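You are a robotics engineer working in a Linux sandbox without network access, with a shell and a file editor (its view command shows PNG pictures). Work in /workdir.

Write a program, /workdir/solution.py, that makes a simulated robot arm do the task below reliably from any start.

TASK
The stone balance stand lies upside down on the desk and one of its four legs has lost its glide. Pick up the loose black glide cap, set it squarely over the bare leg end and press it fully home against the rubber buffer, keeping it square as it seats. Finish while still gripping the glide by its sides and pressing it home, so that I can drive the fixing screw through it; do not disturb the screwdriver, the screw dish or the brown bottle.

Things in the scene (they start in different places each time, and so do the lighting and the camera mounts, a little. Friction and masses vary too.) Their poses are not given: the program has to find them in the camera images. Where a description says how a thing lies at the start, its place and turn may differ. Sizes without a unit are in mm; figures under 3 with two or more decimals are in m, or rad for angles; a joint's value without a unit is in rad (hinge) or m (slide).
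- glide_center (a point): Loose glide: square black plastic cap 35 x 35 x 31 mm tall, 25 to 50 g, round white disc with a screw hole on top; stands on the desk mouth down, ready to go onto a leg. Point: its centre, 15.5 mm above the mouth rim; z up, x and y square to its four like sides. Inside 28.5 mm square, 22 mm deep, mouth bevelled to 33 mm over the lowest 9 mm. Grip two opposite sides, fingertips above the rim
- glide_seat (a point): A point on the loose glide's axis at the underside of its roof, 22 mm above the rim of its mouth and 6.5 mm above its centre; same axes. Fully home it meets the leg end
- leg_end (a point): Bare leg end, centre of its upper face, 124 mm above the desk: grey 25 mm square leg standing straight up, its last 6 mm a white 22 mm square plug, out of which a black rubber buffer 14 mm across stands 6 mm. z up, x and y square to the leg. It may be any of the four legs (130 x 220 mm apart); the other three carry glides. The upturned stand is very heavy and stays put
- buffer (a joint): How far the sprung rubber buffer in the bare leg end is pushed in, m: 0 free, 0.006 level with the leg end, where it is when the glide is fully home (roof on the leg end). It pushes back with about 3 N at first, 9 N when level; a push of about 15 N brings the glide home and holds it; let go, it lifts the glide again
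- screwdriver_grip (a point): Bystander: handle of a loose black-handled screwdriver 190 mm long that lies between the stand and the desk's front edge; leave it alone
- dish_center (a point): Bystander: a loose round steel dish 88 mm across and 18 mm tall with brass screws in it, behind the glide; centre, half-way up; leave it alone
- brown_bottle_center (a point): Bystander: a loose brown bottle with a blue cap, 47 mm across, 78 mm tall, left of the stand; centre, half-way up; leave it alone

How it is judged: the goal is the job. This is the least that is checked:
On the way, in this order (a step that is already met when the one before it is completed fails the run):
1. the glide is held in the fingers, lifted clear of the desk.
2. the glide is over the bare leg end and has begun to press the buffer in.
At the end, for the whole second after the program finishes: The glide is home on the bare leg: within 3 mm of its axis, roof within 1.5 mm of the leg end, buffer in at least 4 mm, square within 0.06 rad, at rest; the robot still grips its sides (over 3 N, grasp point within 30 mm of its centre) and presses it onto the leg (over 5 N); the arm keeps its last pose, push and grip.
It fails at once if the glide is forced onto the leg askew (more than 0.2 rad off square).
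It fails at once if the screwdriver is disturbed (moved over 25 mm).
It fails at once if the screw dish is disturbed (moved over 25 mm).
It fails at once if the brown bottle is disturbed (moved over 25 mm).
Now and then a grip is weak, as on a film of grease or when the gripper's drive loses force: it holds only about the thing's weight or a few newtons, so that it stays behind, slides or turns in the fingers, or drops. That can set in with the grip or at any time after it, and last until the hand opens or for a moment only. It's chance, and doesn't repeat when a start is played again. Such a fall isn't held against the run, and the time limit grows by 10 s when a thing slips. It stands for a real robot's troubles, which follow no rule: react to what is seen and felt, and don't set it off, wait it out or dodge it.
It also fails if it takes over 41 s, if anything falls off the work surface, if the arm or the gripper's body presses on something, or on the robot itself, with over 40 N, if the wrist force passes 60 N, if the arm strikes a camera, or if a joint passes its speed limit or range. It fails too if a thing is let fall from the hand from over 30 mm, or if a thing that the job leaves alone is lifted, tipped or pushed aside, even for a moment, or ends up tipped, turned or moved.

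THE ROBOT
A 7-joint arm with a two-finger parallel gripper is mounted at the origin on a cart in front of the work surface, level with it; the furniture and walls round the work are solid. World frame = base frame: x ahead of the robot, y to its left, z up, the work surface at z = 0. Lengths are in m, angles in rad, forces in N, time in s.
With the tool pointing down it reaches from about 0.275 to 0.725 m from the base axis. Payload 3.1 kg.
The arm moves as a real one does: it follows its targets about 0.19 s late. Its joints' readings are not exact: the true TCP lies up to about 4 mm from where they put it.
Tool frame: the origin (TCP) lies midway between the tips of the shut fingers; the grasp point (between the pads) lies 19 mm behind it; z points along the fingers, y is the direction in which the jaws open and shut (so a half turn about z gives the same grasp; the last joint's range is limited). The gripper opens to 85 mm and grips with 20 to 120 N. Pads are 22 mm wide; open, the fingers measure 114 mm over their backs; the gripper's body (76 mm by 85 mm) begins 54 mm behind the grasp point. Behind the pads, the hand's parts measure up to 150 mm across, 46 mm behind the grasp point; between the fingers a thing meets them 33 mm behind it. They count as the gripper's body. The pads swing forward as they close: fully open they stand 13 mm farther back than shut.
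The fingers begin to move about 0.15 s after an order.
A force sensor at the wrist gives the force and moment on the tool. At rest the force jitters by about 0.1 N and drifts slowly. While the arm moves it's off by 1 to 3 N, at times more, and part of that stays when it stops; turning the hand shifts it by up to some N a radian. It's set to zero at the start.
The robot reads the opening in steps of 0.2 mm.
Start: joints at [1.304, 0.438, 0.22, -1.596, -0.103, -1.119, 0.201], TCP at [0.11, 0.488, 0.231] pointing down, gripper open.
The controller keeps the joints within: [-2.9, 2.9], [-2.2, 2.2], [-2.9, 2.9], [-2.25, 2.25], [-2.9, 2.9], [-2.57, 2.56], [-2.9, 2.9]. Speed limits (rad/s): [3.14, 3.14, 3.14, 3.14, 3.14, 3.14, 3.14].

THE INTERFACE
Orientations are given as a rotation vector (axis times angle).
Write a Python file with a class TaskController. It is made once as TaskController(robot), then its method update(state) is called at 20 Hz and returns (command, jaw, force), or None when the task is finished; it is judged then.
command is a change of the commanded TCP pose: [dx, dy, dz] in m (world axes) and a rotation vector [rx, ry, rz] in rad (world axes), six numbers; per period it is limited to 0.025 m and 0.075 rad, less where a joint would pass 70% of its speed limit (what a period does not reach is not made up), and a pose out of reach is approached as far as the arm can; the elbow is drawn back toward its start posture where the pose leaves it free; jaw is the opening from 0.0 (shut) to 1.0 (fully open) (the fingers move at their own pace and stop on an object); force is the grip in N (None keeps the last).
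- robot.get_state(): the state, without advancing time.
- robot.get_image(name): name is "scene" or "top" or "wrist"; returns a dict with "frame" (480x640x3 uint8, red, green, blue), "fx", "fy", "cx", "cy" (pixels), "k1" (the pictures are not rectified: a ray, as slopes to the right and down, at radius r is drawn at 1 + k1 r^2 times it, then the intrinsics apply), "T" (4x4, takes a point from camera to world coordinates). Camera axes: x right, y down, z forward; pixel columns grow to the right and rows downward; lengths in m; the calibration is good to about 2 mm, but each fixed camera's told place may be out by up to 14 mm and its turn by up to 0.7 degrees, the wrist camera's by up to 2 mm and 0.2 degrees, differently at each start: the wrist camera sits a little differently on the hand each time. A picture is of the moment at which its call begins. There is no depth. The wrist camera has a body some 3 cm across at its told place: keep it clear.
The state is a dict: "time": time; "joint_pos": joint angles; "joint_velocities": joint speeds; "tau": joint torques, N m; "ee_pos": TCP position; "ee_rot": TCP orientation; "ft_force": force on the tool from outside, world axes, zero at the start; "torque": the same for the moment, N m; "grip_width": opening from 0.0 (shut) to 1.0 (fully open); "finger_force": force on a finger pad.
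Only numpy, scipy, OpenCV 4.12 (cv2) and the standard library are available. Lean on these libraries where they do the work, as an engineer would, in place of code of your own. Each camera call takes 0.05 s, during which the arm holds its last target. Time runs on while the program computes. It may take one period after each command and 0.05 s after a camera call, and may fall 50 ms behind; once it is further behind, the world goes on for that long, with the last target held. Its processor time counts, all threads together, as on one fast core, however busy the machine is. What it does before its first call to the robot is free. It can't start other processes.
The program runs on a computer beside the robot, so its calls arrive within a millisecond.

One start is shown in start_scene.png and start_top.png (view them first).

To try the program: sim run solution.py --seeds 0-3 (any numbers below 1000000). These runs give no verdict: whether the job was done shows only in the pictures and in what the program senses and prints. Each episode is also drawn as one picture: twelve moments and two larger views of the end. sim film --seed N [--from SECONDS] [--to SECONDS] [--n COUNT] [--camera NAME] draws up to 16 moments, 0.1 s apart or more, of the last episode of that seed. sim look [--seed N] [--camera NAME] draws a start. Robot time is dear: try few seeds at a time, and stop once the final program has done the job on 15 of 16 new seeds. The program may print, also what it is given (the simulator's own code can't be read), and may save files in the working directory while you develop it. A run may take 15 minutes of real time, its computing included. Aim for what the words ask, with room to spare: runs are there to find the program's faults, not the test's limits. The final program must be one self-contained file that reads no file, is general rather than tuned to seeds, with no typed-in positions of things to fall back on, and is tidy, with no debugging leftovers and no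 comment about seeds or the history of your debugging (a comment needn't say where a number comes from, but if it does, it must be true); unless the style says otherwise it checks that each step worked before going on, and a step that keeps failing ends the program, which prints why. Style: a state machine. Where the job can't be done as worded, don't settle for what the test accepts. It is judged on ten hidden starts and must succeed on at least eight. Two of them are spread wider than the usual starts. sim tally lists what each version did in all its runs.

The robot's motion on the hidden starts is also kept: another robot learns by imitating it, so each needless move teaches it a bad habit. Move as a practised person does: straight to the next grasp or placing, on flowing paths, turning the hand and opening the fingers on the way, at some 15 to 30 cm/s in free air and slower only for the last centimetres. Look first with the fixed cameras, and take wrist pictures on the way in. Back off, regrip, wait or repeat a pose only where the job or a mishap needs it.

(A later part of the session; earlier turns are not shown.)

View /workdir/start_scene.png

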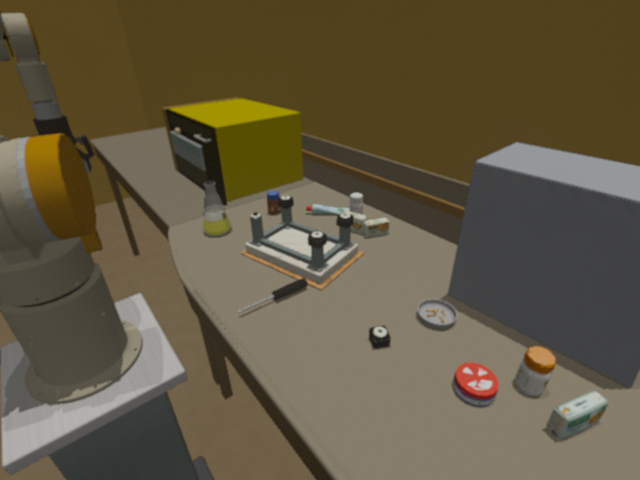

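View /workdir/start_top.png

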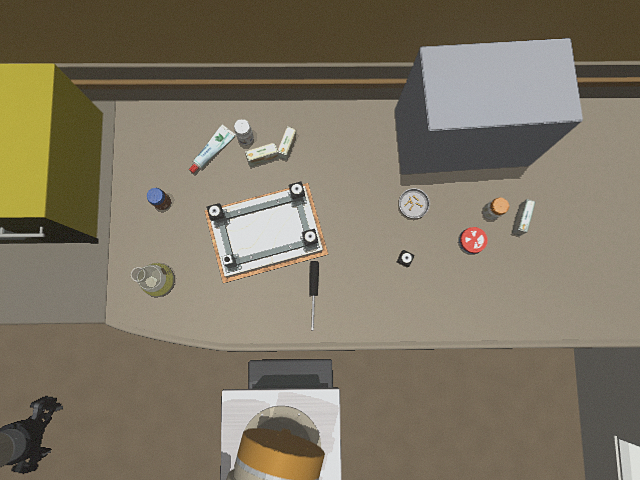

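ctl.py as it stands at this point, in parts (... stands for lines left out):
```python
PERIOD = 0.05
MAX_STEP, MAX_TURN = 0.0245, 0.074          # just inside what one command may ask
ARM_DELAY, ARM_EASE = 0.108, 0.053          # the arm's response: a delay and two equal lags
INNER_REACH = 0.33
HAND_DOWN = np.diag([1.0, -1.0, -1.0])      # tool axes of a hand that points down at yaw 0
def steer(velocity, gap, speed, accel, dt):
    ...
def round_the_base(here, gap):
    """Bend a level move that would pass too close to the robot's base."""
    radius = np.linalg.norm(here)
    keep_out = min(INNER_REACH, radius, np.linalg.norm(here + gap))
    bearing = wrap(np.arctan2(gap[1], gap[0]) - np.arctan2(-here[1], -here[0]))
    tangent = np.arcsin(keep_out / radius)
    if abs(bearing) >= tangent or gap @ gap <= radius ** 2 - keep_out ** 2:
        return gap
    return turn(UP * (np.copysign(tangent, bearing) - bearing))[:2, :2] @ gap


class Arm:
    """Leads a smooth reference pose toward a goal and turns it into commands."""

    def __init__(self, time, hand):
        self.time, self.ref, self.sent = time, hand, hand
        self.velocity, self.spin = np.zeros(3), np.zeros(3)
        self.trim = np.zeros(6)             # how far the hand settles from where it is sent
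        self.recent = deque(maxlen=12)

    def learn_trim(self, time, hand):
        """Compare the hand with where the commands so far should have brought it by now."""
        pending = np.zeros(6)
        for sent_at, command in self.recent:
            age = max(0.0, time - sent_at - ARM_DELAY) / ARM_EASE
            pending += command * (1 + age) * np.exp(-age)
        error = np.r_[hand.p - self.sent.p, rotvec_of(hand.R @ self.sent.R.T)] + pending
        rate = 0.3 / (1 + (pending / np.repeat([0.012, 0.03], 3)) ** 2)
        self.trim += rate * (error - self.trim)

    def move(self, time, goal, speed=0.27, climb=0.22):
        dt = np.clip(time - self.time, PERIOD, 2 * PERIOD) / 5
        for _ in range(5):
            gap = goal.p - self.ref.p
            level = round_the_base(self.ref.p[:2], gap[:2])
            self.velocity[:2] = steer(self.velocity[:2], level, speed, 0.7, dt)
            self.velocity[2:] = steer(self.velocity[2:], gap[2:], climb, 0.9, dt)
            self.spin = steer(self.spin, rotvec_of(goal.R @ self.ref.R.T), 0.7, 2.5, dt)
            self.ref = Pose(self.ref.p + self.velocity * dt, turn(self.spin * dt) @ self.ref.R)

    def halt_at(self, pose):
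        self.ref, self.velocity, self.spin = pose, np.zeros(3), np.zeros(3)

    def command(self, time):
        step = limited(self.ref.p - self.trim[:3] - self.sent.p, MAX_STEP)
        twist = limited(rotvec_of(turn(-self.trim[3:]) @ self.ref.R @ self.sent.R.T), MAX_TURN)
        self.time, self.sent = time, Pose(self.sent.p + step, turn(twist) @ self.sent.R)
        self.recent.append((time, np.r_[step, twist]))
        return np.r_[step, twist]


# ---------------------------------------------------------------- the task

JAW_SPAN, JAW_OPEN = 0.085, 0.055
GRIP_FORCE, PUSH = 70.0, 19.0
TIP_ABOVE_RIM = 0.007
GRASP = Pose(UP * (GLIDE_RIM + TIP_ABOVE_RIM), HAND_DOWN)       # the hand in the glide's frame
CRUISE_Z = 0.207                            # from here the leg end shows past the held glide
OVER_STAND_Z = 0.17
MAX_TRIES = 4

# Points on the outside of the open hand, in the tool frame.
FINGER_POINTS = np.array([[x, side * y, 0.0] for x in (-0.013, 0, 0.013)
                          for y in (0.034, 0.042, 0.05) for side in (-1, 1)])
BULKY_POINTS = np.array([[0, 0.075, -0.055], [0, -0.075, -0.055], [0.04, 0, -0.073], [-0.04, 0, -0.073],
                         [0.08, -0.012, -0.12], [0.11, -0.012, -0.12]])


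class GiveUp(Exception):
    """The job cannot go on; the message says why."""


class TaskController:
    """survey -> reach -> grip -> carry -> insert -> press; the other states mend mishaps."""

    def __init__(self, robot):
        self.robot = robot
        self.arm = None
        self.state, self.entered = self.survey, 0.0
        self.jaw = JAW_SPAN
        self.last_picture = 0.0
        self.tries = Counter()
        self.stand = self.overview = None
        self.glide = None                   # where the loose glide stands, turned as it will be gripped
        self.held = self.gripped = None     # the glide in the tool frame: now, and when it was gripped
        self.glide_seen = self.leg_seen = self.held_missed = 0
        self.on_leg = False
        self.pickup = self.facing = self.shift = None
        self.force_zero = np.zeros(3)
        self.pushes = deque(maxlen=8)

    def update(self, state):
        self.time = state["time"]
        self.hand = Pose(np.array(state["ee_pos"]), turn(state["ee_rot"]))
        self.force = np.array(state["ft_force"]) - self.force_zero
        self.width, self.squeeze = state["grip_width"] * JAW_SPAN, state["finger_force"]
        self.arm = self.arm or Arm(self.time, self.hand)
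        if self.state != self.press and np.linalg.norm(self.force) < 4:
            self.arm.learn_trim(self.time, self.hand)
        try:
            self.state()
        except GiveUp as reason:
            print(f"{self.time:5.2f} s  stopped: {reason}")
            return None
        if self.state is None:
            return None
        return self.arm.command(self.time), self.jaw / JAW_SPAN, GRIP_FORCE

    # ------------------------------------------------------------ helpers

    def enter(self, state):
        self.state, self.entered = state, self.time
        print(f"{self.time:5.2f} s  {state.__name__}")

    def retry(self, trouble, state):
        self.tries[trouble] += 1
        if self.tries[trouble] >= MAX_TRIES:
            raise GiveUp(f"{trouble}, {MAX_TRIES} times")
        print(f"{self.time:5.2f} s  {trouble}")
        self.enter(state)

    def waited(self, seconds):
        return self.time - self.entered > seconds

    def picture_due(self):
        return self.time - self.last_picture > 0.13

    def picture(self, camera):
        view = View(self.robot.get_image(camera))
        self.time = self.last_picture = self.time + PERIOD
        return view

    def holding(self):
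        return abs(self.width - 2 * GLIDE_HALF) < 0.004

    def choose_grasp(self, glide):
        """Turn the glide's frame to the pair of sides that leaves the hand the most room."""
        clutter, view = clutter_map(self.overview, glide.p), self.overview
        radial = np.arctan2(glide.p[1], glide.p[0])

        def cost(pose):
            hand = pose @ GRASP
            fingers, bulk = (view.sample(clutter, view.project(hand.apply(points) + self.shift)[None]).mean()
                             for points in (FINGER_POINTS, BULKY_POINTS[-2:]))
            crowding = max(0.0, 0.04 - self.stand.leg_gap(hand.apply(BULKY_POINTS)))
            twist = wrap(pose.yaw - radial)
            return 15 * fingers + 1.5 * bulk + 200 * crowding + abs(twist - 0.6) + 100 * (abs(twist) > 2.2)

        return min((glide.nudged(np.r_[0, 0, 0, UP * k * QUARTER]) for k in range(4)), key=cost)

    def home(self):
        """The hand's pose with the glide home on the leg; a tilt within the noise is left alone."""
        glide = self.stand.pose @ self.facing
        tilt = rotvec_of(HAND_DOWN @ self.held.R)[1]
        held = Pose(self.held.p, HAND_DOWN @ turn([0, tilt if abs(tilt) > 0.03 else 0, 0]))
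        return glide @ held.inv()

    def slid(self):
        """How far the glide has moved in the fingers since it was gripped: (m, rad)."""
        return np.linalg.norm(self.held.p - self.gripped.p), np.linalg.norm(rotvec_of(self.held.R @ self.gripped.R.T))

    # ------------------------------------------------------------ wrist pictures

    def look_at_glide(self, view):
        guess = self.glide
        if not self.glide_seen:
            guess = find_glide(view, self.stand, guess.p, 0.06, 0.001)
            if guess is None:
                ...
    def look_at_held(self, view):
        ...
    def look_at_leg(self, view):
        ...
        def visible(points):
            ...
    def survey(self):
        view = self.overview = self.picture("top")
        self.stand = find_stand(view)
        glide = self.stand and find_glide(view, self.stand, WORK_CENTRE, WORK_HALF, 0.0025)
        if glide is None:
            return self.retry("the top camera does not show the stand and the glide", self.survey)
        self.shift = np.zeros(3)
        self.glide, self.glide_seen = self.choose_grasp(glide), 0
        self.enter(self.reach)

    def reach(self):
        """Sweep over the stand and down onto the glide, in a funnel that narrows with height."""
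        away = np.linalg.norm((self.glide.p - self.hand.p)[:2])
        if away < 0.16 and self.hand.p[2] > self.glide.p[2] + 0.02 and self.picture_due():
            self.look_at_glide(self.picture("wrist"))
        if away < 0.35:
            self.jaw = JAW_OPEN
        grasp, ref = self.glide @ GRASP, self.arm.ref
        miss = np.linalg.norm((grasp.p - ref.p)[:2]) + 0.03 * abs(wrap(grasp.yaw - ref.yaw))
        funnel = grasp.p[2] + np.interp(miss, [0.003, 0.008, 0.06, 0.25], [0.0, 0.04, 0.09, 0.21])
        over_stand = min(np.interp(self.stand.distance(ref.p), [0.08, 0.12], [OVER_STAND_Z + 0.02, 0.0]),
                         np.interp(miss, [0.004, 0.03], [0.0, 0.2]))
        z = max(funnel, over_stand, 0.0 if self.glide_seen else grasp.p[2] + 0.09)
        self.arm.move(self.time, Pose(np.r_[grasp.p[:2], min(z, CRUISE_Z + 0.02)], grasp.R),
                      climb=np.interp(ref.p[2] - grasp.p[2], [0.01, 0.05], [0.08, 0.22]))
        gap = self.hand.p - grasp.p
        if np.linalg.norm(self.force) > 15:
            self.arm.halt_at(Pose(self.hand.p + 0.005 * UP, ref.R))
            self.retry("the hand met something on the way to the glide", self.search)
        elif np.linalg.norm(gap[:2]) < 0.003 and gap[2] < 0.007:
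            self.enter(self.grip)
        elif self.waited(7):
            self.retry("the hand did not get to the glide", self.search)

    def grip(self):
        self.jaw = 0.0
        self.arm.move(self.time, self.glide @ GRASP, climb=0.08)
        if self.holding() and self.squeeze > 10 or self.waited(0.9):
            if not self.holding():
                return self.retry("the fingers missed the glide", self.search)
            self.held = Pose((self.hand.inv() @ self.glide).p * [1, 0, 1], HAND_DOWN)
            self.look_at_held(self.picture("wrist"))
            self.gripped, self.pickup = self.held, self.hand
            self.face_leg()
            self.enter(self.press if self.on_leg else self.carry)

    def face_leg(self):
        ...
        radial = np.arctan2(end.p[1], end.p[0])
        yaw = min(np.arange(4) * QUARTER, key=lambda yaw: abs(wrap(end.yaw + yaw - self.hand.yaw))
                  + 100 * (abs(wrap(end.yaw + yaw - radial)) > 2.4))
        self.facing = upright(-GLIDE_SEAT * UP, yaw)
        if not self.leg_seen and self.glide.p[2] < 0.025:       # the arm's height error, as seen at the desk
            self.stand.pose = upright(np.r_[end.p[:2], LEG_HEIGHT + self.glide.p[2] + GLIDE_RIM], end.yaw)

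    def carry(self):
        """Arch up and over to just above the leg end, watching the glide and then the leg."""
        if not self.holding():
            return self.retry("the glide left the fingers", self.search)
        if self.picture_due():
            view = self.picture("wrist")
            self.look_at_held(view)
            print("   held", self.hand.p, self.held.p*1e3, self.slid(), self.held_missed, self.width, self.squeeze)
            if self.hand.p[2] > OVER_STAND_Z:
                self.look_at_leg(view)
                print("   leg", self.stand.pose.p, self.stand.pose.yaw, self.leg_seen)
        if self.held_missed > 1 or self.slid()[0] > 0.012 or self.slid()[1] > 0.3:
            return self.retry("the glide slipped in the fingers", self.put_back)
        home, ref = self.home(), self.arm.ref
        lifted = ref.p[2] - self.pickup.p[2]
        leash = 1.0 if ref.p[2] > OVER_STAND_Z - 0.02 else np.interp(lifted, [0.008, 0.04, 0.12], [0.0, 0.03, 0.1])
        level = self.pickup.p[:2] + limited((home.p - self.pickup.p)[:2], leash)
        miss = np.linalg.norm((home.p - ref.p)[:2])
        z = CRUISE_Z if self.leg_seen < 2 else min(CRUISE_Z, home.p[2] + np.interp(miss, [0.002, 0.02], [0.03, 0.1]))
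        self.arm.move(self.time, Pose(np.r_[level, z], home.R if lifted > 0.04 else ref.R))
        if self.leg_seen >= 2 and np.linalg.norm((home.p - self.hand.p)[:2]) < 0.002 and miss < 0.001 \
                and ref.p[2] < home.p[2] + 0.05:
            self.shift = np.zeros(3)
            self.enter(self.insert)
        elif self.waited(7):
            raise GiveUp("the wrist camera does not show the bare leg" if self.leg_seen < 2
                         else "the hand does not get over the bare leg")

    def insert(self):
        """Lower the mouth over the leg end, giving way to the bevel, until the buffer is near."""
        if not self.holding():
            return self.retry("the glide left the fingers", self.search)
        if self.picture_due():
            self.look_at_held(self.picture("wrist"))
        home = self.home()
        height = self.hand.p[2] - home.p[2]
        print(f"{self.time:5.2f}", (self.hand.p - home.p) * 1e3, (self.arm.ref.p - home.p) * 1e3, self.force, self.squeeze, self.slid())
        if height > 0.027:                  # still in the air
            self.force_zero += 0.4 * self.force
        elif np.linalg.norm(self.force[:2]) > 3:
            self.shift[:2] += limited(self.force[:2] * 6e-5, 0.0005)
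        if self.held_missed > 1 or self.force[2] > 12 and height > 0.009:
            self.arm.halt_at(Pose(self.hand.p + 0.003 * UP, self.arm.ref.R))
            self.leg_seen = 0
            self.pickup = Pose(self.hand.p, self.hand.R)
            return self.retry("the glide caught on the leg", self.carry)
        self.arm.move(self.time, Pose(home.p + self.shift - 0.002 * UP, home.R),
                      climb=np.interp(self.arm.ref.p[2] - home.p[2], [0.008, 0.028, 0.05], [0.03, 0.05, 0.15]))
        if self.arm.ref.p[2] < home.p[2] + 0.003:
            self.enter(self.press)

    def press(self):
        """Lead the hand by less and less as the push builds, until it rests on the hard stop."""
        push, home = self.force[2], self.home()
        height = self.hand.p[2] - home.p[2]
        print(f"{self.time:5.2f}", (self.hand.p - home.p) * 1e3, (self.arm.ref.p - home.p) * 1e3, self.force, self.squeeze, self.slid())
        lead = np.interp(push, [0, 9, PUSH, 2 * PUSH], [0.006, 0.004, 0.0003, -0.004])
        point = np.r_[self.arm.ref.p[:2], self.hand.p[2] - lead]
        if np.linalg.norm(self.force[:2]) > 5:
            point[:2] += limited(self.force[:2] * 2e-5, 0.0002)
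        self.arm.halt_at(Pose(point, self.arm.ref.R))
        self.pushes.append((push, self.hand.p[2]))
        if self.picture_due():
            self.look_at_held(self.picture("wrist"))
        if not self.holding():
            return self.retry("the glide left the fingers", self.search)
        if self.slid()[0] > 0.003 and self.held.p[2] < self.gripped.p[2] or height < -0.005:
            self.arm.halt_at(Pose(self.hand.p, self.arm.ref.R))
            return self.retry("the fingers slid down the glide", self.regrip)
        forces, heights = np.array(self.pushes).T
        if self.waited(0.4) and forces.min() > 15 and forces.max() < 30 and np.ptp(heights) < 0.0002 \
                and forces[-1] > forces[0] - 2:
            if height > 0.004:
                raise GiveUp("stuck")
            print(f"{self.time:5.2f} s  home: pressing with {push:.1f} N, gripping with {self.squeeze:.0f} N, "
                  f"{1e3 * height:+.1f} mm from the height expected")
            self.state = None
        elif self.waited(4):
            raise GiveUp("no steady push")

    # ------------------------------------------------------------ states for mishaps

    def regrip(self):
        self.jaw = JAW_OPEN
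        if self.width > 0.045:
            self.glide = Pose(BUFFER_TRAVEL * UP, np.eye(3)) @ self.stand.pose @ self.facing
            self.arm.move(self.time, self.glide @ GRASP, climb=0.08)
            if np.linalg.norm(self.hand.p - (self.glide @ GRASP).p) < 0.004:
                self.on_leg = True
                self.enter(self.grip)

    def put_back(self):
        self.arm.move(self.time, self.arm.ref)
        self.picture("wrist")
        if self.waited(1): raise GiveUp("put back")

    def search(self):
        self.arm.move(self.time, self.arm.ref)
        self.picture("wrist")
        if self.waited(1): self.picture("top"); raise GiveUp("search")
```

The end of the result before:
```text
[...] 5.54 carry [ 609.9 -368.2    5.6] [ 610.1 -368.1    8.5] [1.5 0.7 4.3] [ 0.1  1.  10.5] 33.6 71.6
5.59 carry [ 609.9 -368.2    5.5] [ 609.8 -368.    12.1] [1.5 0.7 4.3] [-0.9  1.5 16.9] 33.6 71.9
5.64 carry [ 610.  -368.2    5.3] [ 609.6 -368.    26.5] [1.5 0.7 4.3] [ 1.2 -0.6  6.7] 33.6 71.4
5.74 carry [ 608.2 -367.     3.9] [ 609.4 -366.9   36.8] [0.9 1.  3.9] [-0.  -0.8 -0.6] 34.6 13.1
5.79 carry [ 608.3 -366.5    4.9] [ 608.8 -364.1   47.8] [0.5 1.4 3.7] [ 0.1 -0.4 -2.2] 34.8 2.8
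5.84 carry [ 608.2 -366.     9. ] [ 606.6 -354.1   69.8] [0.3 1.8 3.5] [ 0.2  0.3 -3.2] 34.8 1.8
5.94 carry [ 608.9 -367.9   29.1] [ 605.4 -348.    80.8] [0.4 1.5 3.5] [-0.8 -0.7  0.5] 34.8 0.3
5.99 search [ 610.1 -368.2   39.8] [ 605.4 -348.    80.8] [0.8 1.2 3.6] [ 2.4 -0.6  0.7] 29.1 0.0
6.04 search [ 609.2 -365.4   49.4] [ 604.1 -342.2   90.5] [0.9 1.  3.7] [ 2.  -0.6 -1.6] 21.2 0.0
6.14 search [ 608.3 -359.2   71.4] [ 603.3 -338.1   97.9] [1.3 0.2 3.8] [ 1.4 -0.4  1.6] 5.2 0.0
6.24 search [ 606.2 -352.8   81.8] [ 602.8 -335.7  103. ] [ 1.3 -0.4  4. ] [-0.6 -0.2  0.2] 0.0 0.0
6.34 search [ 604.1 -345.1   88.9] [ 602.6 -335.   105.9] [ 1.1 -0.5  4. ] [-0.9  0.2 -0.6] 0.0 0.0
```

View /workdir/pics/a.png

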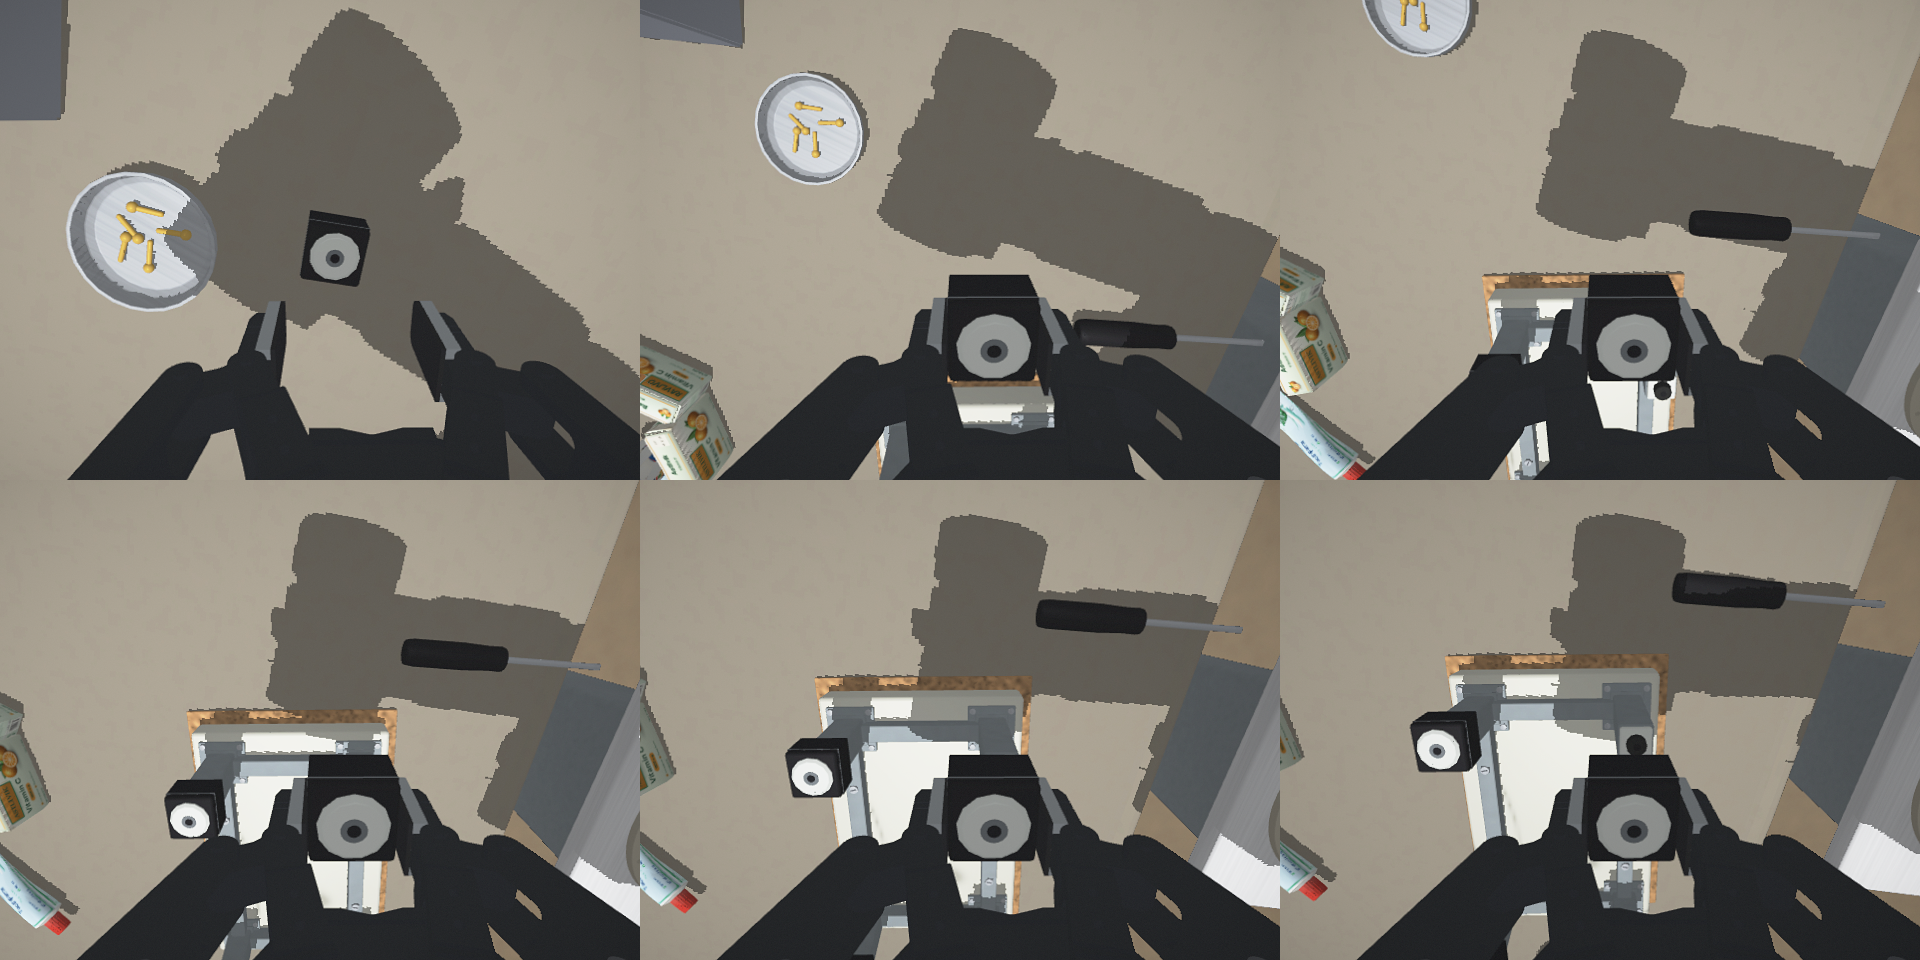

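```bash
cd /workdir; python3 - <<'E'
s=open('ctl.py').read()
a=s.index("    def carry(self):")
s=s[:a]+'''    def carry(self):
        """Arch up and over to just above the leg end, watching the glide and then the leg."""
        if not self.holding():
            return self.retry("the glide left the fingers", self.search)
        if self.picture_due():
            view = self.picture("wrist")
            self.look_at_held(view)
            if self.hand.p[2] > OVER_STAND_Z:
                self.look_at_leg(view)
        slide, twist = self.slid()
        near_pickup = np.linalg.norm((self.hand.p - self.pickup.p)[:2]) < 0.04
        weak = self.waited(0.1) and self.squeeze < WEAK_GRIP or slide > 0.003 or twist > 0.1
        if weak and near_pickup or self.held_missed > 1 or slide > 0.012 or twist > 0.3:
            return self.retry("the grip gave way", self.put_back)

        home, ref = self.home(), self.arm.ref
        lifted = ref.p[2] - self.pickup.p[2]
        self.aloft = self.aloft or ref.p[2] > OVER_STAND_Z - 0.02
        leash = np.interp(lifted, [0.008, 0.04, 0.12], [0.0, 0.03, 0.1])
        leash = 1.0 if self.aloft else min(leash, max(0.0, self.stand.distance(self.pickup.p) - 0.06))
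        level = self.pickup.p[:2] + limited((home.p - self.pickup.p)[:2], leash)
        miss = np.linalg.norm((home.p - ref.p)[:2])
        z = min(CRUISE_Z, home.p[2] + np.interp(miss, [0.002, 0.02], [0.03, 0.1])) if self.leg_seen >= 2 else CRUISE_Z
        self.arm.move(self.time, Pose(np.r_[level, z], home.R if lifted > 0.04 else ref.R))
        lined_up = np.linalg.norm((home.p - self.hand.p)[:2]) < 0.003 and miss < 0.001 \\
            and np.linalg.norm(rotvec_of(home.R @ ref.R.T)) < 0.02
        if self.leg_seen >= 2 and lined_up and ref.p[2] < home.p[2] + 0.05:
            self.yielded = np.zeros(3)
            self.enter(self.insert)
        elif self.waited(7):
            raise GiveUp("the wrist camera does not show the bare leg" if self.leg_seen < 2
                         else "the hand does not get over the bare leg")

    def insert(self):
        """Lower the mouth over the leg end, giving way to the bevel, and push the buffer in."""
        if not self.holding():
            return self.retry("the glide left the fingers", self.search)
        push, sideways = self.force[2], self.force[:2]
        if self.picture_due() and push < 5:
            self.look_at_held(self.picture("wrist"))
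        home, ref = self.home(), self.arm.ref
        height = self.hand.p[2] - home.p[2]
        print(f"{self.time:5.2f}", (self.hand.p - home.p) * 1e3, (self.arm.ref.p - home.p) * 1e3, self.force, round(self.squeeze), np.array(self.slid())) #DBG
        if height > 0.027:                  # still in the air
            self.force_zero += 0.4 * self.force
        elif np.linalg.norm(sideways) > 3:
            self.yielded[:2] += limited(sideways * 6e-5, 0.0005)
        if height > 0.01 and (self.held_missed > 1 or push > 12):
            return self.back_off("the glide caught on the leg")
        sinking = self.gripped.p[2] - self.held.p[2] > 0.003 or height < -0.004
        if height < 0.01 and (sinking or self.held_missed > 1 or self.squeeze < WEAK_GRIP and height < 0.006):
            return self.let_go_on_leg()
        if push > 13:
            self.arm.halt_at(Pose(np.r_[ref.p[:2], self.hand.p[2] - 0.001], ref.R))
            self.pushes.clear()
            return self.enter(self.press)
        if self.waited(5):
            return self.back_off("the glide met no stop")
        climb = np.interp(ref.p[2] - home.p[2], [0.002, 0.007, 0.028, 0.05], [0.007, 0.035, 0.05, 0.15])
        self.arm.move(self.time, Pose(home.p + self.yielded - 0.01 * UP, home.R), climb=climb)

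    def press(self):
        """Rest on the hard stop, easing the push into its band; finish when feel and sight agree."""
        if not self.holding():
            return self.retry("the glide left the fingers", self.search)
        push = self.force[2]
        height = self.hand.p[2] - self.home().p[2]
        print(f"{self.time:5.2f}", (self.hand.p - self.home().p) * 1e3, (self.arm.ref.p - self.home().p) * 1e3, self.force, round(self.squeeze)) #DBG
        if self.squeeze < WEAK_GRIP or height < -0.004:
            return self.let_go_on_leg()
        surplus = push - np.clip(push, PUSH_BAND[0] + 3, PUSH_BAND[1] - 4)
        self.arm.halt_at(Pose(self.arm.ref.p + UP * np.clip(2e-5 * surplus, -1.5e-4, 1.5e-4), self.arm.ref.R))
        self.pushes.append((push, self.hand.p[2]))
        pushes, heights = np.array(self.pushes).T
        steady = len(pushes) == self.pushes.maxlen and np.ptp(heights) < 0.0002 and abs(pushes[-1] - pushes[0]) < 2
        if steady and PUSH_BAND[0] < pushes.min() and pushes.max() < PUSH_BAND[1]:
            self.look_at_held(self.picture("wrist"))
            height = self.hand.p[2] - self.home().p[2]
            tilt = np.arccos(min(1.0, (self.hand @ self.held).R[2, 2]))
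            if self.held_missed or tilt > 0.045 or self.slid()[0] > 0.004:
                return self.let_go_on_leg()
            if height > 0.004:
                return self.back_off("the glide stopped short of home")
            print(f"{self.time:5.2f} s  home: push {push:.1f} N, grip {self.squeeze:.0f} N, tilt {tilt:.3f} rad, "
                  f"{1e3 * height:+.1f} mm from the height seen")
            self.state = None
        elif self.waited(5):
            raise GiveUp("the push does not settle")

    # ------------------------------------------------------------ states for mishaps

    def back_off(self, trouble):
        """Lift straight off the leg to look at it afresh."""
        self.arm.halt_at(Pose(self.hand.p + 0.003 * UP, self.arm.ref.R))
        self.leg_seen, self.on_leg = 0, False
        self.retry(trouble, self.lift_off)

    def lift_off(self):
        ref = self.arm.ref
        self.arm.move(self.time, Pose(np.r_[ref.p[:2], CRUISE_Z], ref.R), climb=0.15)
        if ref.p[2] > OVER_STAND_Z:
            self.enter(self.carry)

    def let_go_on_leg(self):
        self.arm.halt_at(self.hand)
        self.retry("the grip gave way on the leg", self.regrip)

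    def regrip(self):
        """The leg and its buffer carry the glide: open, and take it afresh."""
        self.jaw = JAW_OPEN
        if self.width > 2 * GLIDE_HALF + 0.006:
            self.glide, self.on_leg = Pose(BUFFER_TRAVEL * UP, np.eye(3)) @ self.stand.pose @ self.facing, True
            grasp = self.glide @ GRASP
            self.arm.move(self.time, grasp, climb=0.08)
            if np.linalg.norm(self.hand.p - grasp.p) < 0.005:
                self.enter(self.grip)
        if self.waited(3):
            raise GiveUp("the hand cannot take the glide afresh")

    def put_back(self):
        """Stand a slipping glide where it came from and let go of it."""
        if not self.holding():
            return self.enter(self.search)
        if self.picture_due():
            self.look_at_held(self.picture("wrist"))
        ref, rest = self.arm.ref, self.glide @ self.held.inv()
        if self.slid()[1] < 0.05:
            rest = Pose(self.glide.p - self.pickup.R @ self.held.p, self.pickup.R)
        self.descend(Pose(rest.p - 0.001 * UP, rest.R))
        gap = self.hand.p - rest.p
        if np.linalg.norm(gap[:2]) < 0.01 and (gap[2] < 0.003 or gap[2] < 0.025 and self.force[2] > 6):
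            self.arm.halt_at(Pose(self.hand.p, ref.R))
            self.enter(self.release)
        elif self.waited(6):
            raise GiveUp("the glide cannot be put down")

    def release(self):
        self.jaw = JAW_OPEN
        if self.width > 2 * GLIDE_HALF + 0.01:
            self.glide_seen = 0
            self.look_at_glide(self.picture("wrist"))
            self.enter(self.reach if self.glide_seen else self.search)
        elif self.waited(2):
            raise GiveUp("the fingers do not open")

    def search(self):
        self.jaw = JAW_OPEN
        ref = self.arm.ref
        self.arm.move(self.time, Pose(np.r_[ref.p[:2], max(ref.p[2], 0.1)], ref.R))
        if self.waited(0.4) and self.picture_due():
            view = self.picture("wrist")
            glide = find_glide(view, self.stand, self.hand.p, 0.2, 0.002)
            if glide is not None:
                self.glide, self.glide_seen = self.choose_grasp(glide), 0
                self.enter(self.reach)
        if self.waited(1.5): self.picture("top"); self.picture("scene"); raise GiveUp("search")
'''
a=s.index("        grasp, ref = self.glide @ GRASP, self.arm.ref\n");b=s.index("        gap = self.hand.p - grasp.p")
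s=s[:a]+'''        grasp = self.glide @ GRASP
        self.descend(grasp, 0.0 if self.glide_seen else 0.09)
'''+s[b:]
s=s.replace("self.hand.p + 0.005 * UP, ref.R","self.hand.p + 0.005 * UP, self.arm.ref.R")
s=s.replace('''    # ------------------------------------------------------------ wrist pictures
''','''    def descend(self, goal, hover=0.0):
        """Head for a pose in a funnel that narrows toward it, keeping above the stand."""
        ref = self.arm.ref
        miss = np.linalg.norm((goal.p - ref.p)[:2]) + 0.03 * np.linalg.norm(rotvec_of(goal.R @ ref.R.T))
        funnel = goal.p[2] + max(hover, np.interp(miss, [0.003, 0.008, 0.06, 0.25], [0.0, 0.04, 0.09, 0.21]))
        over_stand = min(np.interp(self.stand.distance(ref.p), [0.08, 0.12], [OVER_STAND_Z + 0.02, 0.0]),
                         np.interp(miss, [0.004, 0.03], [0.0, 0.2]))
        z = min(max(funnel, over_stand), CRUISE_Z + 0.02)
        self.arm.move(self.time, Pose(np.r_[goal.p[:2], z], goal.R),
                      climb=np.interp(ref.p[2] - goal.p[2], [0.01, 0.05], [0.08, 0.22]) if z < ref.p[2] else 0.22)

    # ------------------------------------------------------------ wrist pictures
''')
s=s.replace('"""Sweep over the stand and down onto the glide, in a funnel that narrows with height."""','"""Sweep over the stand and down round the glide, sighting it on the way in."""')
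s=s.replace("gap[2] < 0.007:","gap[2] < 0.013:").replace("TIP_ABOVE_RIM = 0.007","TIP_ABOVE_RIM = 0.009")
s=s.replace("GRIP_FORCE, PUSH = 70.0, 19.0","GRIP_FORCE, WEAK_GRIP = 70.0, 20.0\nPUSH_BAND = (15.0, 30.0)")
s=s.replace('''            self.gripped, self.pickup = self.held, self.hand
            self.face_leg()
            self.enter(self.press if self.on_leg else self.carry)''','''            self.gripped, self.aloft = self.held, False
            self.face_leg()
            if not self.on_leg:
                self.pickup = self.hand
            self.yielded = np.zeros(3)
            self.enter(self.insert if self.on_leg else self.carry)''')
s=s.replace("self.on_leg = False\n        self.pickup = self.facing = self.shift = None","self.on_leg = self.aloft = False\n        self.pickup = self.facing = self.yielded = None")
s=s.replace("        self.shift = np.zeros(3)\n","")
s=s.replace("if self.holding() and self.squeeze > 10 or self.waited(0.9):","if self.holding() and self.squeeze > 10 or self.waited(0.8):")
s=s.replace("if self.state != self.press and np.linalg.norm(self.force) < 4:","touching = self.state == self.press or self.state == self.insert and self.hand.p[2] < self.home().p[2] + 0.01\n        if not touching and np.linalg.norm(self.force) < 5:")
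a=s.index("        clutter, view = clutter_map");b=s.index("        return min((glide.nudged")
s=s[:a]+'''        view = self.overview
        clutter = clutter_map(view, glide.p)
        large = cv2.morphologyEx(clutter, cv2.MORPH_OPEN, np.ones((45, 45), np.uint8))
        radial = np.arctan2(glide.p[1], glide.p[0])

        def cost(pose):
            hand = pose @ GRASP
            fingers, bulk = hand.apply(FINGER_POINTS), hand.apply(BULKY_POINTS)
            beside_stand = np.array([self.stand.distance(point) > 0.06 for point in bulk])
            twist = wrap(pose.yaw - radial)
            return (15 * view.sample(clutter, view.project(fingers)[None]).mean()
                    + 2 * view.sample(large, view.project(bulk)[None])[0] @ beside_stand
                    + 200 * max(0.0, 0.04 - self.stand.leg_gap(bulk))
                    + abs(twist - 0.9) + 100 * (abs(twist) > 2.3))

'''+s[b:]
open('ctl.py','w').write(s)
E
cat vis.py ctl.py dev.py > run.py; sim run run.py --seeds 0,2,9
```

```text
seed 0: ran (11.07 s, 0.77 s of it while the program computed)
  peaks (forces smoothed over 0.04 s; joint_speed as a share of its limit): {'wrist_N': 33.08, 'joint_speed': 0.26}
  printed:
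     0.05 s  reach
     5.27 s  grip
     5.67 s  carry
     8.12 s  insert
     8.17 [-0.2676  1.3025 49.8205] [ 0.026  -0.0221 33.7854] [-0.5191 -0.6756 -0.0161] 71 [0.0002 0.0013]
     8.27 [-0.1341  1.0695 45.0241] [-0.0775 -0.0624 30.5788] [ 0.6456 -0.0407  0.3204] 71 [0.0003 0.0016]
     8.32 [-0.6956  0.7389 36.3035] [-0.0208 -0.0168 24.4066] [ 0.706  -0.8061 -0.4992] 71 [0.0003 0.0016]
     8.37 [-0.9799  0.6219 32.9425] [-0.0112 -0.009  21.982 ] [-0.2065 -1.0876 -0.2866] 71 [0.0003 0.0016]
     8.47 [-0.6585  0.5347 29.6171] [-0.0587 -0.0132 19.629 ] [0.5693 0.1786 0.58  ] 71 [0.0003 0.0021]
     8.52 [-1.0906  0.5065 22.9005] [-0.0157 -0.0035 15.227 ] [-0.0513  0.9208 -0.6784] 71 [0.0003 0.0021]
     8.57 [-1.2885  0.4582 20.4512] [-0.0084 -0.0019 13.1831] [ 0.5802  0.1072 -0.888 ] 71 [0.0003 0.0021]
     8.67 [-0.8999  0.4073 18.2226] [ 0.0059  0.004  11.2242] [ 0.5558 -0.7397 -0.4825] 71 [0.0003 0.0015]
     8.72 [-0.7782  0.302  13.6642] [0.0016 0.0011 7.4225] [0.5546 0.0353 0.3066] 71 [0.0003 0.0015]
     8.77 [-0.8041  0.2357 11.9019] [0.0008 0.0006 5.6574] [ 1.0024  0.2732 -0.4416] 71 [0.0003 0.0015]
     8.87 [-0.4347  0.1739 10.1869] [ 0.0119 -0.0026  4.2986] [ 0.4456  0.4384 -0.808 ] 71 [0.0003 0.0013]
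     8.92 [-0.3565  0.1216  6.5557] [ 0.0032 -0.0007  2.3114] [-0.3269  0.8635  3.5298] 71 [0.0003 0.0013]
     8.97 [-0.3487  0.1249  5.3736] [ 0.0017 -0.0004  1.8529] [-0.8609  0.4987  5.1406] 71 [0.0003 0.0013]
     9.02 [-0.3358  0.1195  4.2596] [ 0.0009 -0.0002  1.5029] [-0.9847  1.3936  5.9876] 71 [0.0003 0.0013]
     9.07 [-0.3336  0.1179  3.2615] [ 0.0005 -0.0001  1.1529] [-1.4697  1.3086  6.5179] 71 [0.0003 0.0013]
     9.12 [-0.3258  0.1268  2.4983] [ 0.0003 -0.0001  0.8029] [-1.5597  1.3834  7.3891] 71 [0.0003 0.0013]
     9.17 [-0.3208  0.1253  1.9059] [ 0.0001 -0.      0.4529] [-1.4717  1.7412  7.9392] 71 [0.0003 0.0013]
     9.22 [-0.3123  0.1268  1.4388] [ 0.0001 -0.      0.1029] [-1.9222  1.4876  8.3586] 71 [0.0003 0.0013]
     9.27 [-0.3012  0.1088  1.3221] [ 0.     -0.     -0.2471] [-3.6414  3.5876 18.0381] 73 [0.0003 0.0013]
     9.27 s  press
     9.32 [-0.2939  0.0979  1.2795] [ 0.     -0.      0.3221] [-6.      4.5391 25.8787] 74
     9.37 [-0.2894  0.0987  1.2639] [ 0.     -0.      0.3221] [-6.5023  4.8196 28.0906] 74
     9.42 [-0.2888  0.0969  1.263 ] [ 0.     -0.      0.3639] [-6.9193  5.1964 28.7473] 74
     9.47 [-0.2853  0.0929  1.2639] [ 0.     -0.      0.4188] [-7.0465  4.8563 29.1737] 74
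     9.52 [-0.2845  0.0958  1.2627] [ 0.     -0.      0.4823] [-7.1231  4.958  29.0403] 74
     9.57 [-0.2868  0.0998  1.2599] [ 0.     -0.      0.5431] [-7.0184  5.0456 29.2582] 74
     9.62 [-0.2842  0.0956  1.2621] [ 0.     -0.      0.6083] [-7.0595  5.0177 29.1333] 74
     9.67 [-0.2804  0.0967  1.2626] [ 0.     -0.      0.6709] [-7.3534  4.9258 29.0222] 74
     9.72 [-0.28    0.1017  1.2614] [ 0.     -0.      0.7314] [-7.1397  5.0288 29.1327] 74
     9.77 s  home: push 29.1 N, grip 74 N, tilt 0.011 rad, +1.4 mm from the height seen
    log 345380
seed 2: ran (11.01 s, 0.26 s of it while the program computed)
  peaks (forces smoothed over 0.04 s; joint_speed as a share of its limit): {'wrist_N': 33.38, 'joint_speed': 0.25}
  printed:
     0.05 s  reach
     4.81 s  grip
     5.21 s  carry
     7.81 s  insert
     7.86 [-1.1185  1.3353 57.452 ] [-0.009  -0.0861 37.688 ] [-1.8169 -0.5729 -0.9838] 70 [0.0003 0.0029]
     7.91 [-1.6637  1.3152 51.8108] [-0.0048 -0.0466 33.306 ] [-1.0976 -0.6519  0.26  ] 70 [0.0003 0.0029]
     8.01 [-0.9458  1.3153 46.8483] [ 0.0275 -0.0234 29.5175] [0.6809 0.1854 0.6229] 70 [0.0003 0.0025]
     8.06 [-0.6977  0.8994 36.655 ] [ 0.0073 -0.0062 23.8277] [0.569  0.1932 0.2201] 70 [0.0003 0.0025]
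     8.11 [-0.9589  0.655  32.6941] [ 0.0039 -0.0034 21.468 ] [1.2071 0.1204 0.8169] 70 [0.0003 0.0025]
     8.21 [-0.5813  0.6267 29.2599] [-0.0354  0.0019 19.184 ] [ 0.331  -0.3024 -0.1283] 70 [0.0003 0.0022]
     8.26 [-0.5589  0.5017 22.9163] [-0.0094  0.0005 14.8137] [ 0.0465  0.4002 -1.2766] 70 [0.0003 0.0022]
     8.31 [-0.597   0.4068 20.6326] [-0.0051  0.0003 12.7847] [-0.4212  0.6893 -0.9859] 70 [0.0003 0.0022]
     8.41 [-0.1189  0.4302 18.5505] [ 0.0426  0.0008 10.8767] [-0.368   0.2276 -0.48  ] 70 [0.0003 0.0021]
     8.46 [-0.1249  0.3044 13.9381] [0.0113 0.0002 7.0998] [ 0.8528 -0.0834 -0.9178] 70 [0.0003 0.0021]
     8.51 [-0.2346  0.2053 12.1078] [0.0061 0.0001 5.3462] [-0.2944 -0.215  -0.8111] 70 [0.0003 0.0021]
     8.61 [ 0.0365  0.2026 10.3118] [-0.006  -0.0035  4.0332] [ 0.3638  0.0546 -0.8074] 70 [0.0003 0.0024]
     8.66 [-0.18    0.1008  6.4673] [-0.0016 -0.0009  2.1946] [ 0.335   0.2032 -1.0825] 70 [0.0003 0.0024]
     8.71 [-0.2547  0.0622  5.1756] [-0.0009 -0.0005  1.7772] [-0.7506  0.5145  2.272 ] 70 [0.0003 0.0024]
     8.81 [-0.2774  0.0697  4.1948] [-0.0323  0.      1.4123] [-1.2643  0.7512  3.6053] 70 [0.0003 0.0032]
     8.86 [-0.2623  0.0694  2.5376] [-0.0086  0.      0.7123] [-2.1945  0.7041  5.4034] 70 [0.0003 0.0032]
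     8.91 [-0.2567  0.0644  2.0241] [-0.0046  0.      0.3623] [-2.4502  1.1561  6.0229] 70 [0.0003 0.0032]
     8.96 [-0.2496  0.0713  1.5741] [-0.0025  0.      0.0123] [-2.7997  1.0154  6.2815] 70 [0.0003 0.0032]
     9.01 [-0.2521  0.0725  1.1452] [-0.0013  0.     -0.3377] [-3.091   1.2422  6.8959] 71 [0.0003 0.0032]
     9.06 [-0.2456  0.0747  0.7457] [-0.0851  0.0339 -0.6877] [-2.8481  0.9152  7.4229] 71 [0.0003 0.0032]
     9.11 [-0.2419  0.0674  0.3752] [-0.131   0.0525 -1.0377] [-3.1294  1.1388  7.5429] 71 [0.0003 0.0032]
     9.16 [-0.2407  0.0757  0.0224] [-0.2406  0.0934 -1.3877] [-2.8035  0.8411  7.5589] 71 [0.0003 0.0032]
     9.21 [-0.2229  0.0655 -0.2626] [-0.3012  0.116  -1.7377] [-3.9839  1.7213 14.6207] 72 [0.0003 0.0032]
     9.21 s  press
     9.26 [-0.2249  0.0649 -0.28  ] [-0.3012  0.116  -1.2626] [-4.97    1.8728 16.0002] 72
     9.31 [-0.2177  0.0615 -0.3057] [-0.3012  0.116  -1.3026] [-6.0307  2.2142 20.0686] 72
     9.36 [-0.2129  0.0613 -0.3091] [-0.3012  0.116  -1.3026] [-6.129   1.7398 20.6801] 72
     9.41 [-0.2104  0.0641 -0.3097] [-0.3012  0.116  -1.3026] [-6.4925  2.0347 20.72  ] 72
     9.46 [-0.2135  0.0627 -0.3127] [-0.3012  0.116  -1.3026] [-6.3645  2.1497 21.1682] 72
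     9.51 [-0.2099  0.061  -0.3116] [-0.3012  0.116  -1.3026] [-6.2938  1.9571 21.107 ] 72
     9.56 [-0.2134  0.0616 -0.3102] [-0.3012  0.116  -1.3026] [-6.4264  1.8693 20.914 ] 72
     9.61 [-0.2123  0.0628 -0.312 ] [-0.3012  0.116  -1.3026] [-6.4119  2.2226 20.9187] 72
     9.66 [-0.2117  0.0593 -0.3093] [-0.3012  0.116  -1.3026] [-6.2812  1.9388 20.9016] 72
     9.71 s  home: push 20.9 N, grip 72 N, tilt 0.002 rad, -0.3 mm from the height seen
    log 328547
seed 9: ran (13.88 s, 0.48 s of it while the program computed)
  peaks (forces smoothed over 0.04 s; joint_speed as a share of its limit): {'wrist_N': 39.75, 'joint_speed': 0.25}
  printed:
     0.05 s  reach
     5.18 s  grip
     5.58 s  carry
     8.43 s  insert
     8.48 [ 0.5734 -0.2343 68.4832] [ 0.0594 -0.1786 42.5279] [-0.876  -0.5828  0.4418] 71 [0.0004 0.0052]
     8.58 [ 0.5002  0.8136 61.9698] [ 0.0272 -0.0999 37.0624] [-0.6184 -0.3311  1.0192] 71 [0.0004 0.0052]
     8.63 [-0.5883  1.0869 48.4959] [ 0.0073 -0.0268 27.8063] [-0.0223  0.9091 -1.878 ] 71 [0.0004 0.0052]
     8.68 [-0.7863  0.815  43.214 ] [ 0.0039 -0.0145 24.5599] [ 0.0068 -0.1369 -0.3887] 71 [0.0004 0.0052]
     8.78 [-0.2979  0.6265 37.9583] [-0.0538 -0.0244 22.1203] [ 0.0906 -0.0203  0.5339] 71 [0.0005 0.0055]
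     8.83 [-1.0285  0.168  27.7131] [-0.0144 -0.0065 17.5403] [-0.0169 -0.8537 -0.9688] 71 [0.0005 0.0055]
     8.88 [-1.3191  0.0109 24.2846] [-0.0077 -0.0035 15.4139] [ 0.8335  0.7451 -0.6194] 71 [0.0005 0.0055]
     8.98 [-0.7137  0.0887 21.7012] [ 0.1271  0.0298 13.5375] [0.6307 0.3633 0.1316] 71 [0.0003 0.0052]
     9.03 [-0.408   0.1114 16.5133] [0.0342 0.008  9.5706] [ 0.0213 -0.0205 -1.116 ] 71 [0.0003 0.0052]
     9.08 [-0.4323  0.0709 14.538 ] [0.0185 0.0043 7.7288] [-0.387  -0.0009 -0.2352] 71 [0.0003 0.0052]
     9.18 [-0.1912  0.0928 12.5108] [-0.0845 -0.0208  5.8237] [-0.2718 -0.5153  0.4201] 71 [0.0004 0.006 ]
     9.23 [-0.3461  0.015   8.3355] [-0.0226 -0.0056  2.9824] [ 0.5462 -0.0903  0.1616] 71 [0.0004 0.006 ]
     9.28 [-0.5008 -0.0337  6.7074] [-0.0122 -0.003   2.2882] [ 0.2775 -0.1913 -0.3133] 71 [0.0004 0.006 ]
     9.38 [-0.2468  0.0362  5.4823] [0.1016 0.0342 2.0595] [-0.9181  0.1357  2.7809] 71 [0.0002 0.0055]
     9.43 [-0.2326  0.0354  3.2347] [0.0273 0.0092 1.3262] [-1.542   0.1026  5.3173] 72 [0.0002 0.0055]
     9.48 [-0.2203  0.036   2.5338] [0.0147 0.005  0.9762] [-1.2623  0.2592  6.2675] 72 [0.0002 0.0055]
     9.53 [-0.2189  0.0322  1.9845] [0.0079 0.0027 0.6262] [-1.6437  0.4437  6.7409] 72 [0.0002 0.0055]
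     9.58 [-0.2136  0.0298  1.4958] [0.0043 0.0014 0.2762] [-2.0041  0.6129  7.195 ] 72 [0.0002 0.0055]
     9.63 [-0.2048  0.0295  1.0904] [ 0.0023  0.0008 -0.0738] [-1.9365  1.0672  7.6505] 72 [0.0002 0.0055]
     9.68 [-0.2088  0.0202  0.7242] [ 0.0012  0.0004 -0.4238] [-2.2401  1.1841  7.8251] 72 [0.0002 0.0055]
     9.73 [-0.2001  0.0165  0.3821] [ 0.0007  0.0002 -0.7738] [-2.1021  1.3777  8.6369] 72 [0.0002 0.0055]
     9.78 [-0.193   0.013   0.0585] [ 0.0004  0.0001 -1.1238] [-2.4871  1.4435  8.7609] 72 [0.0002 0.0055]
     9.83 [-0.1852 -0.0027 -0.2165] [ 0.0002  0.0001 -1.4738] [-3.629   2.4824 14.9192] 73 [0.0002 0.0055]
     9.83 s  press
     9.88 [-0.1686 -0.0093 -0.2281] [ 0.0002  0.0001 -1.2165] [-4.4743  2.6939 16.2985] 73
     9.93 [-0.1584 -0.011  -0.2597] [ 0.0002  0.0001 -1.2505] [-5.6363  3.6737 20.244 ] 74
     9.98 [-0.1594 -0.0188 -0.2694] [ 0.0002  0.0001 -1.2505] [-6.3469  4.0466 21.6104] 74
    10.03 [-0.1549 -0.0212 -0.2763] [ 0.0002  0.0001 -1.2505] [-6.2194  4.3786 22.4592] 74
    10.08 [-0.145  -0.0286 -0.2787] [ 0.0002  0.0001 -1.2505] [-6.875  4.642 23.079] 74
    10.13 [-0.1461 -0.0345 -0.2844] [ 0.0002  0.0001 -1.2505] [-6.7899  5.0162 23.9644] 74
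    10.18 [-0.1445 -0.0329 -0.2874] [ 0.0002  0.0001 -1.2505] [-7.0718  5.6204 24.3374] 74
    10.23 [-0.0101 -0.1429 -0.2931] [ 0.0002  0.0001 -1.2505] [-6.5917  5.4446 24.6699] 74
    10.28 [-0.0042 -0.1356 -0.2865] [ 0.0002  0.0001 -1.2505] [-6.4389  3.8755 24.3119] 74
    10.33 [-0.0028 -0.1401 -0.2951] [ 0.0002  0.0001 -1.2505] [-6.587   4.0133 25.5718] 74
    10.38 [-0.0056 -0.135  -0.2958] [ 0.0002  0.0001 -1.2505] [-6.4413  3.5447 25.8492] 74
    10.43 [ 0.001  -0.1415 -0.2954] [ 0.0002  0.0001 -1.2505] [-6.4975  3.184  26.4986] 74
    10.48 [-0.0048 -0.1372 -0.3007] [ 0.0002  0.0001 -1.2406] [-6.4752  2.8416 27.0065] 74
    10.53 [-0.0023 -0.1355 -0.302 ] [ 0.0002  0.0001 -1.2204] [-6.6545  2.4907 27.6912] 74
    10.58 [-0.0021 -0.1264 -0.3071] [ 0.0002  0.0001 -1.1866] [-6.6244  2.1774 28.0234] 75
    10.63 [ 0.0014 -0.133  -0.3096] [ 0.0002  0.0001 -1.1461] [-6.5465  2.0499 28.535 ] 75
    10.68 [ 0.003  -0.1308 -0.3096] [ 0.0002  0.0001 -1.0954] [-6.4654  1.6187 29.1045] 75
    10.73 [ 0.0294 -0.1288 -0.3098] [ 0.0002  0.0001 -1.0333] [-6.4506  1.3199 29.5212] 75
    10.78 [ 0.0276 -0.1315 -0.3132] [ 0.0002  0.0001 -0.9629] [-6.3944  0.8691 29.2293] 75
    10.83 [ 0.0306 -0.1263 -0.3155] [ 0.0002  0.0001 -0.8983] [-6.5418  0.882  30.0608] 75
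    10.88 [ 0.0294 -0.1258 -0.3149] [ 0.0002  0.0001 -0.8171] [-6.7601  0.2318 30.5176] 75
    10.93 [ 0.0365 -0.1231 -0.3159] [ 0.0002  0.0001 -0.7268] [-6.7332 -0.1754 30.7854] 75
    10.98 [ 0.0331 -0.1178 -0.3212] [ 0.0002  0.0001 -0.6311] [-6.4428 -0.567  30.914 ] 75
    11.03 [ 0.0383 -0.1217 -0.3214] [ 0.0002  0.0001 -0.5328] [-6.6081 -0.6083 31.6544] 75
    11.08 [ 0.0455 -0.1174 -0.3194] [ 0.0002  0.0001 -0.4197] [-6.6893 -0.9226 31.9963] 75
    11.13 [ 0.0412 -0.1156 -0.3241] [ 0.0002  0.0001 -0.2998] [-7.     -1.4    32.2905] 75
    11.18 [ 0.0443 -0.111  -0.3247] [ 0.0002  0.0001 -0.174 ] [-6.9258 -1.8361 32.6124] 75
    11.23 [ 0.0476 -0.1023 -0.3239] [ 0.0002  0.0001 -0.0417] [-6.8607 -2.0598 32.7288] 75
    11.28 [ 0.0498 -0.1027 -0.3247] [0.0002 0.0001 0.0929] [-6.8227 -2.371  33.0099] 75
    11.33 [ 0.0553 -0.1026 -0.3278] [0.0002 0.0001 0.2331] [-7.2715 -2.1522 33.7086] 75
    11.38 [ 0.0539 -0.1007 -0.3314] [0.0002 0.0001 0.3831] [-8.0475 -1.8082 34.5649] 75
    11.43 [ 0.0498 -0.0992 -0.3368] [0.0002 0.0001 0.5331] [-8.31   -1.8701 35.0622] 75
    11.48 [ 0.048  -0.1005 -0.3397] [0.0002 0.0001 0.6831] [-8.4238 -2.2228 35.971 ] 75
    11.53 [ 0.0526 -0.0959 -0.3447] [0.0002 0.0001 0.8331] [-8.4348 -2.1464 36.5216] 75
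    11.58 [ 0.0521 -0.0982 -0.3445] [0.0002 0.0001 0.9831] [-8.7395 -1.9239 37.1155] 76
    11.63 [ 0.0531 -0.0966 -0.3487] [0.0002 0.0001 1.1331] [-9.6886 -2.0524 37.4563] 76
    11.68 [ 0.055  -0.0974 -0.3505] [0.0002 0.0001 1.2831] [-10.1539  -2.0571  38.0355] 76
    11.73 [ 0.0562 -0.0952 -0.3481] [0.0002 0.0001 1.4331] [-9.959  -2.0616 38.4802] 76
    11.78 [ 0.0573 -0.0978 -0.3539] [0.0002 0.0001 1.5831] [-10.6036  -2.2873  39.0929] 76
    11.83 [ 0.0512 -0.0959 -0.3497] [0.0002 0.0001 1.7331] [-9.3069 -2.0771 38.3205] 76
    11.88 [ 0.0484 -0.0929 -0.3271] [0.0002 0.0001 1.8831] [-8.4871 -2.2392 33.8289] 75
    11.93 [ 0.0468 -0.0885 -0.3172] [0.0002 0.0001 2.0331] [-8.2075 -3.0521 31.3332] 75
    11.98 [ 0.0466 -0.0854 -0.3078] [0.0002 0.0001 2.1397] [-7.7595 -2.9686 29.5044] 75
    12.03 [ 0.0387 -0.0792 -0.2943] [0.0002 0.0001 2.2098] [-6.7384 -3.1946 27.1158] 75
    12.08 [ 0.0378 -0.0871 -0.2871] [0.0002 0.0001 2.2321] [-6.3473 -3.2738 25.3025] 74
    12.13 [ 0.036  -0.0829 -0.2797] [0.0002 0.0001 2.2321] [-5.9522 -3.1083 24.5687] 74
    12.18 [ 0.0328 -0.082  -0.2722] [0.0002 0.0001 2.2321] [-5.862  -3.1336 23.5439] 74
    12.23 [ 0.0361 -0.077  -0.2687] [0.0002 0.0001 2.2321] [-5.6021 -3.5944 22.8573] 74
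    12.28 [ 0.0325 -0.0801 -0.2714] [0.0002 0.0001 2.2321] [-5.3371 -3.3168 23.1273] 74
    12.33 [ 0.0307 -0.0735 -0.2692] [0.0002 0.0001 2.2321] [-4.3767 -3.132  23.1813] 74
    12.38 [ 0.0305 -0.0765 -0.2669] [0.0002 0.0001 2.2321] [-4.4848 -3.2482 22.8838] 74
    12.43 [ 0.0297 -0.0772 -0.2699] [0.0002 0.0001 2.2321] [-4.663  -3.1333 22.6724] 74
    12.48 [ 0.0316 -0.0749 -0.2675] [0.0002 0.0001 2.2321] [-4.8835 -3.0978 22.3678] 74
    12.53 [ 0.0304 -0.0743 -0.2651] [0.0002 0.0001 2.2321] [-4.7439 -3.2459 22.5919] 74
    12.58 s  home: push 22.6 N, grip 74 N, tilt 0.006 rad, -0.2 mm from the height seen
    log 318691
seed 0 drawn, picture: /workdir/pics/film_33_0.png
seed 2 drawn, picture: /workdir/pics/film_33_2.png
seed 9 drawn, picture: /workdir/pics/film_33_9.png
3 run
```

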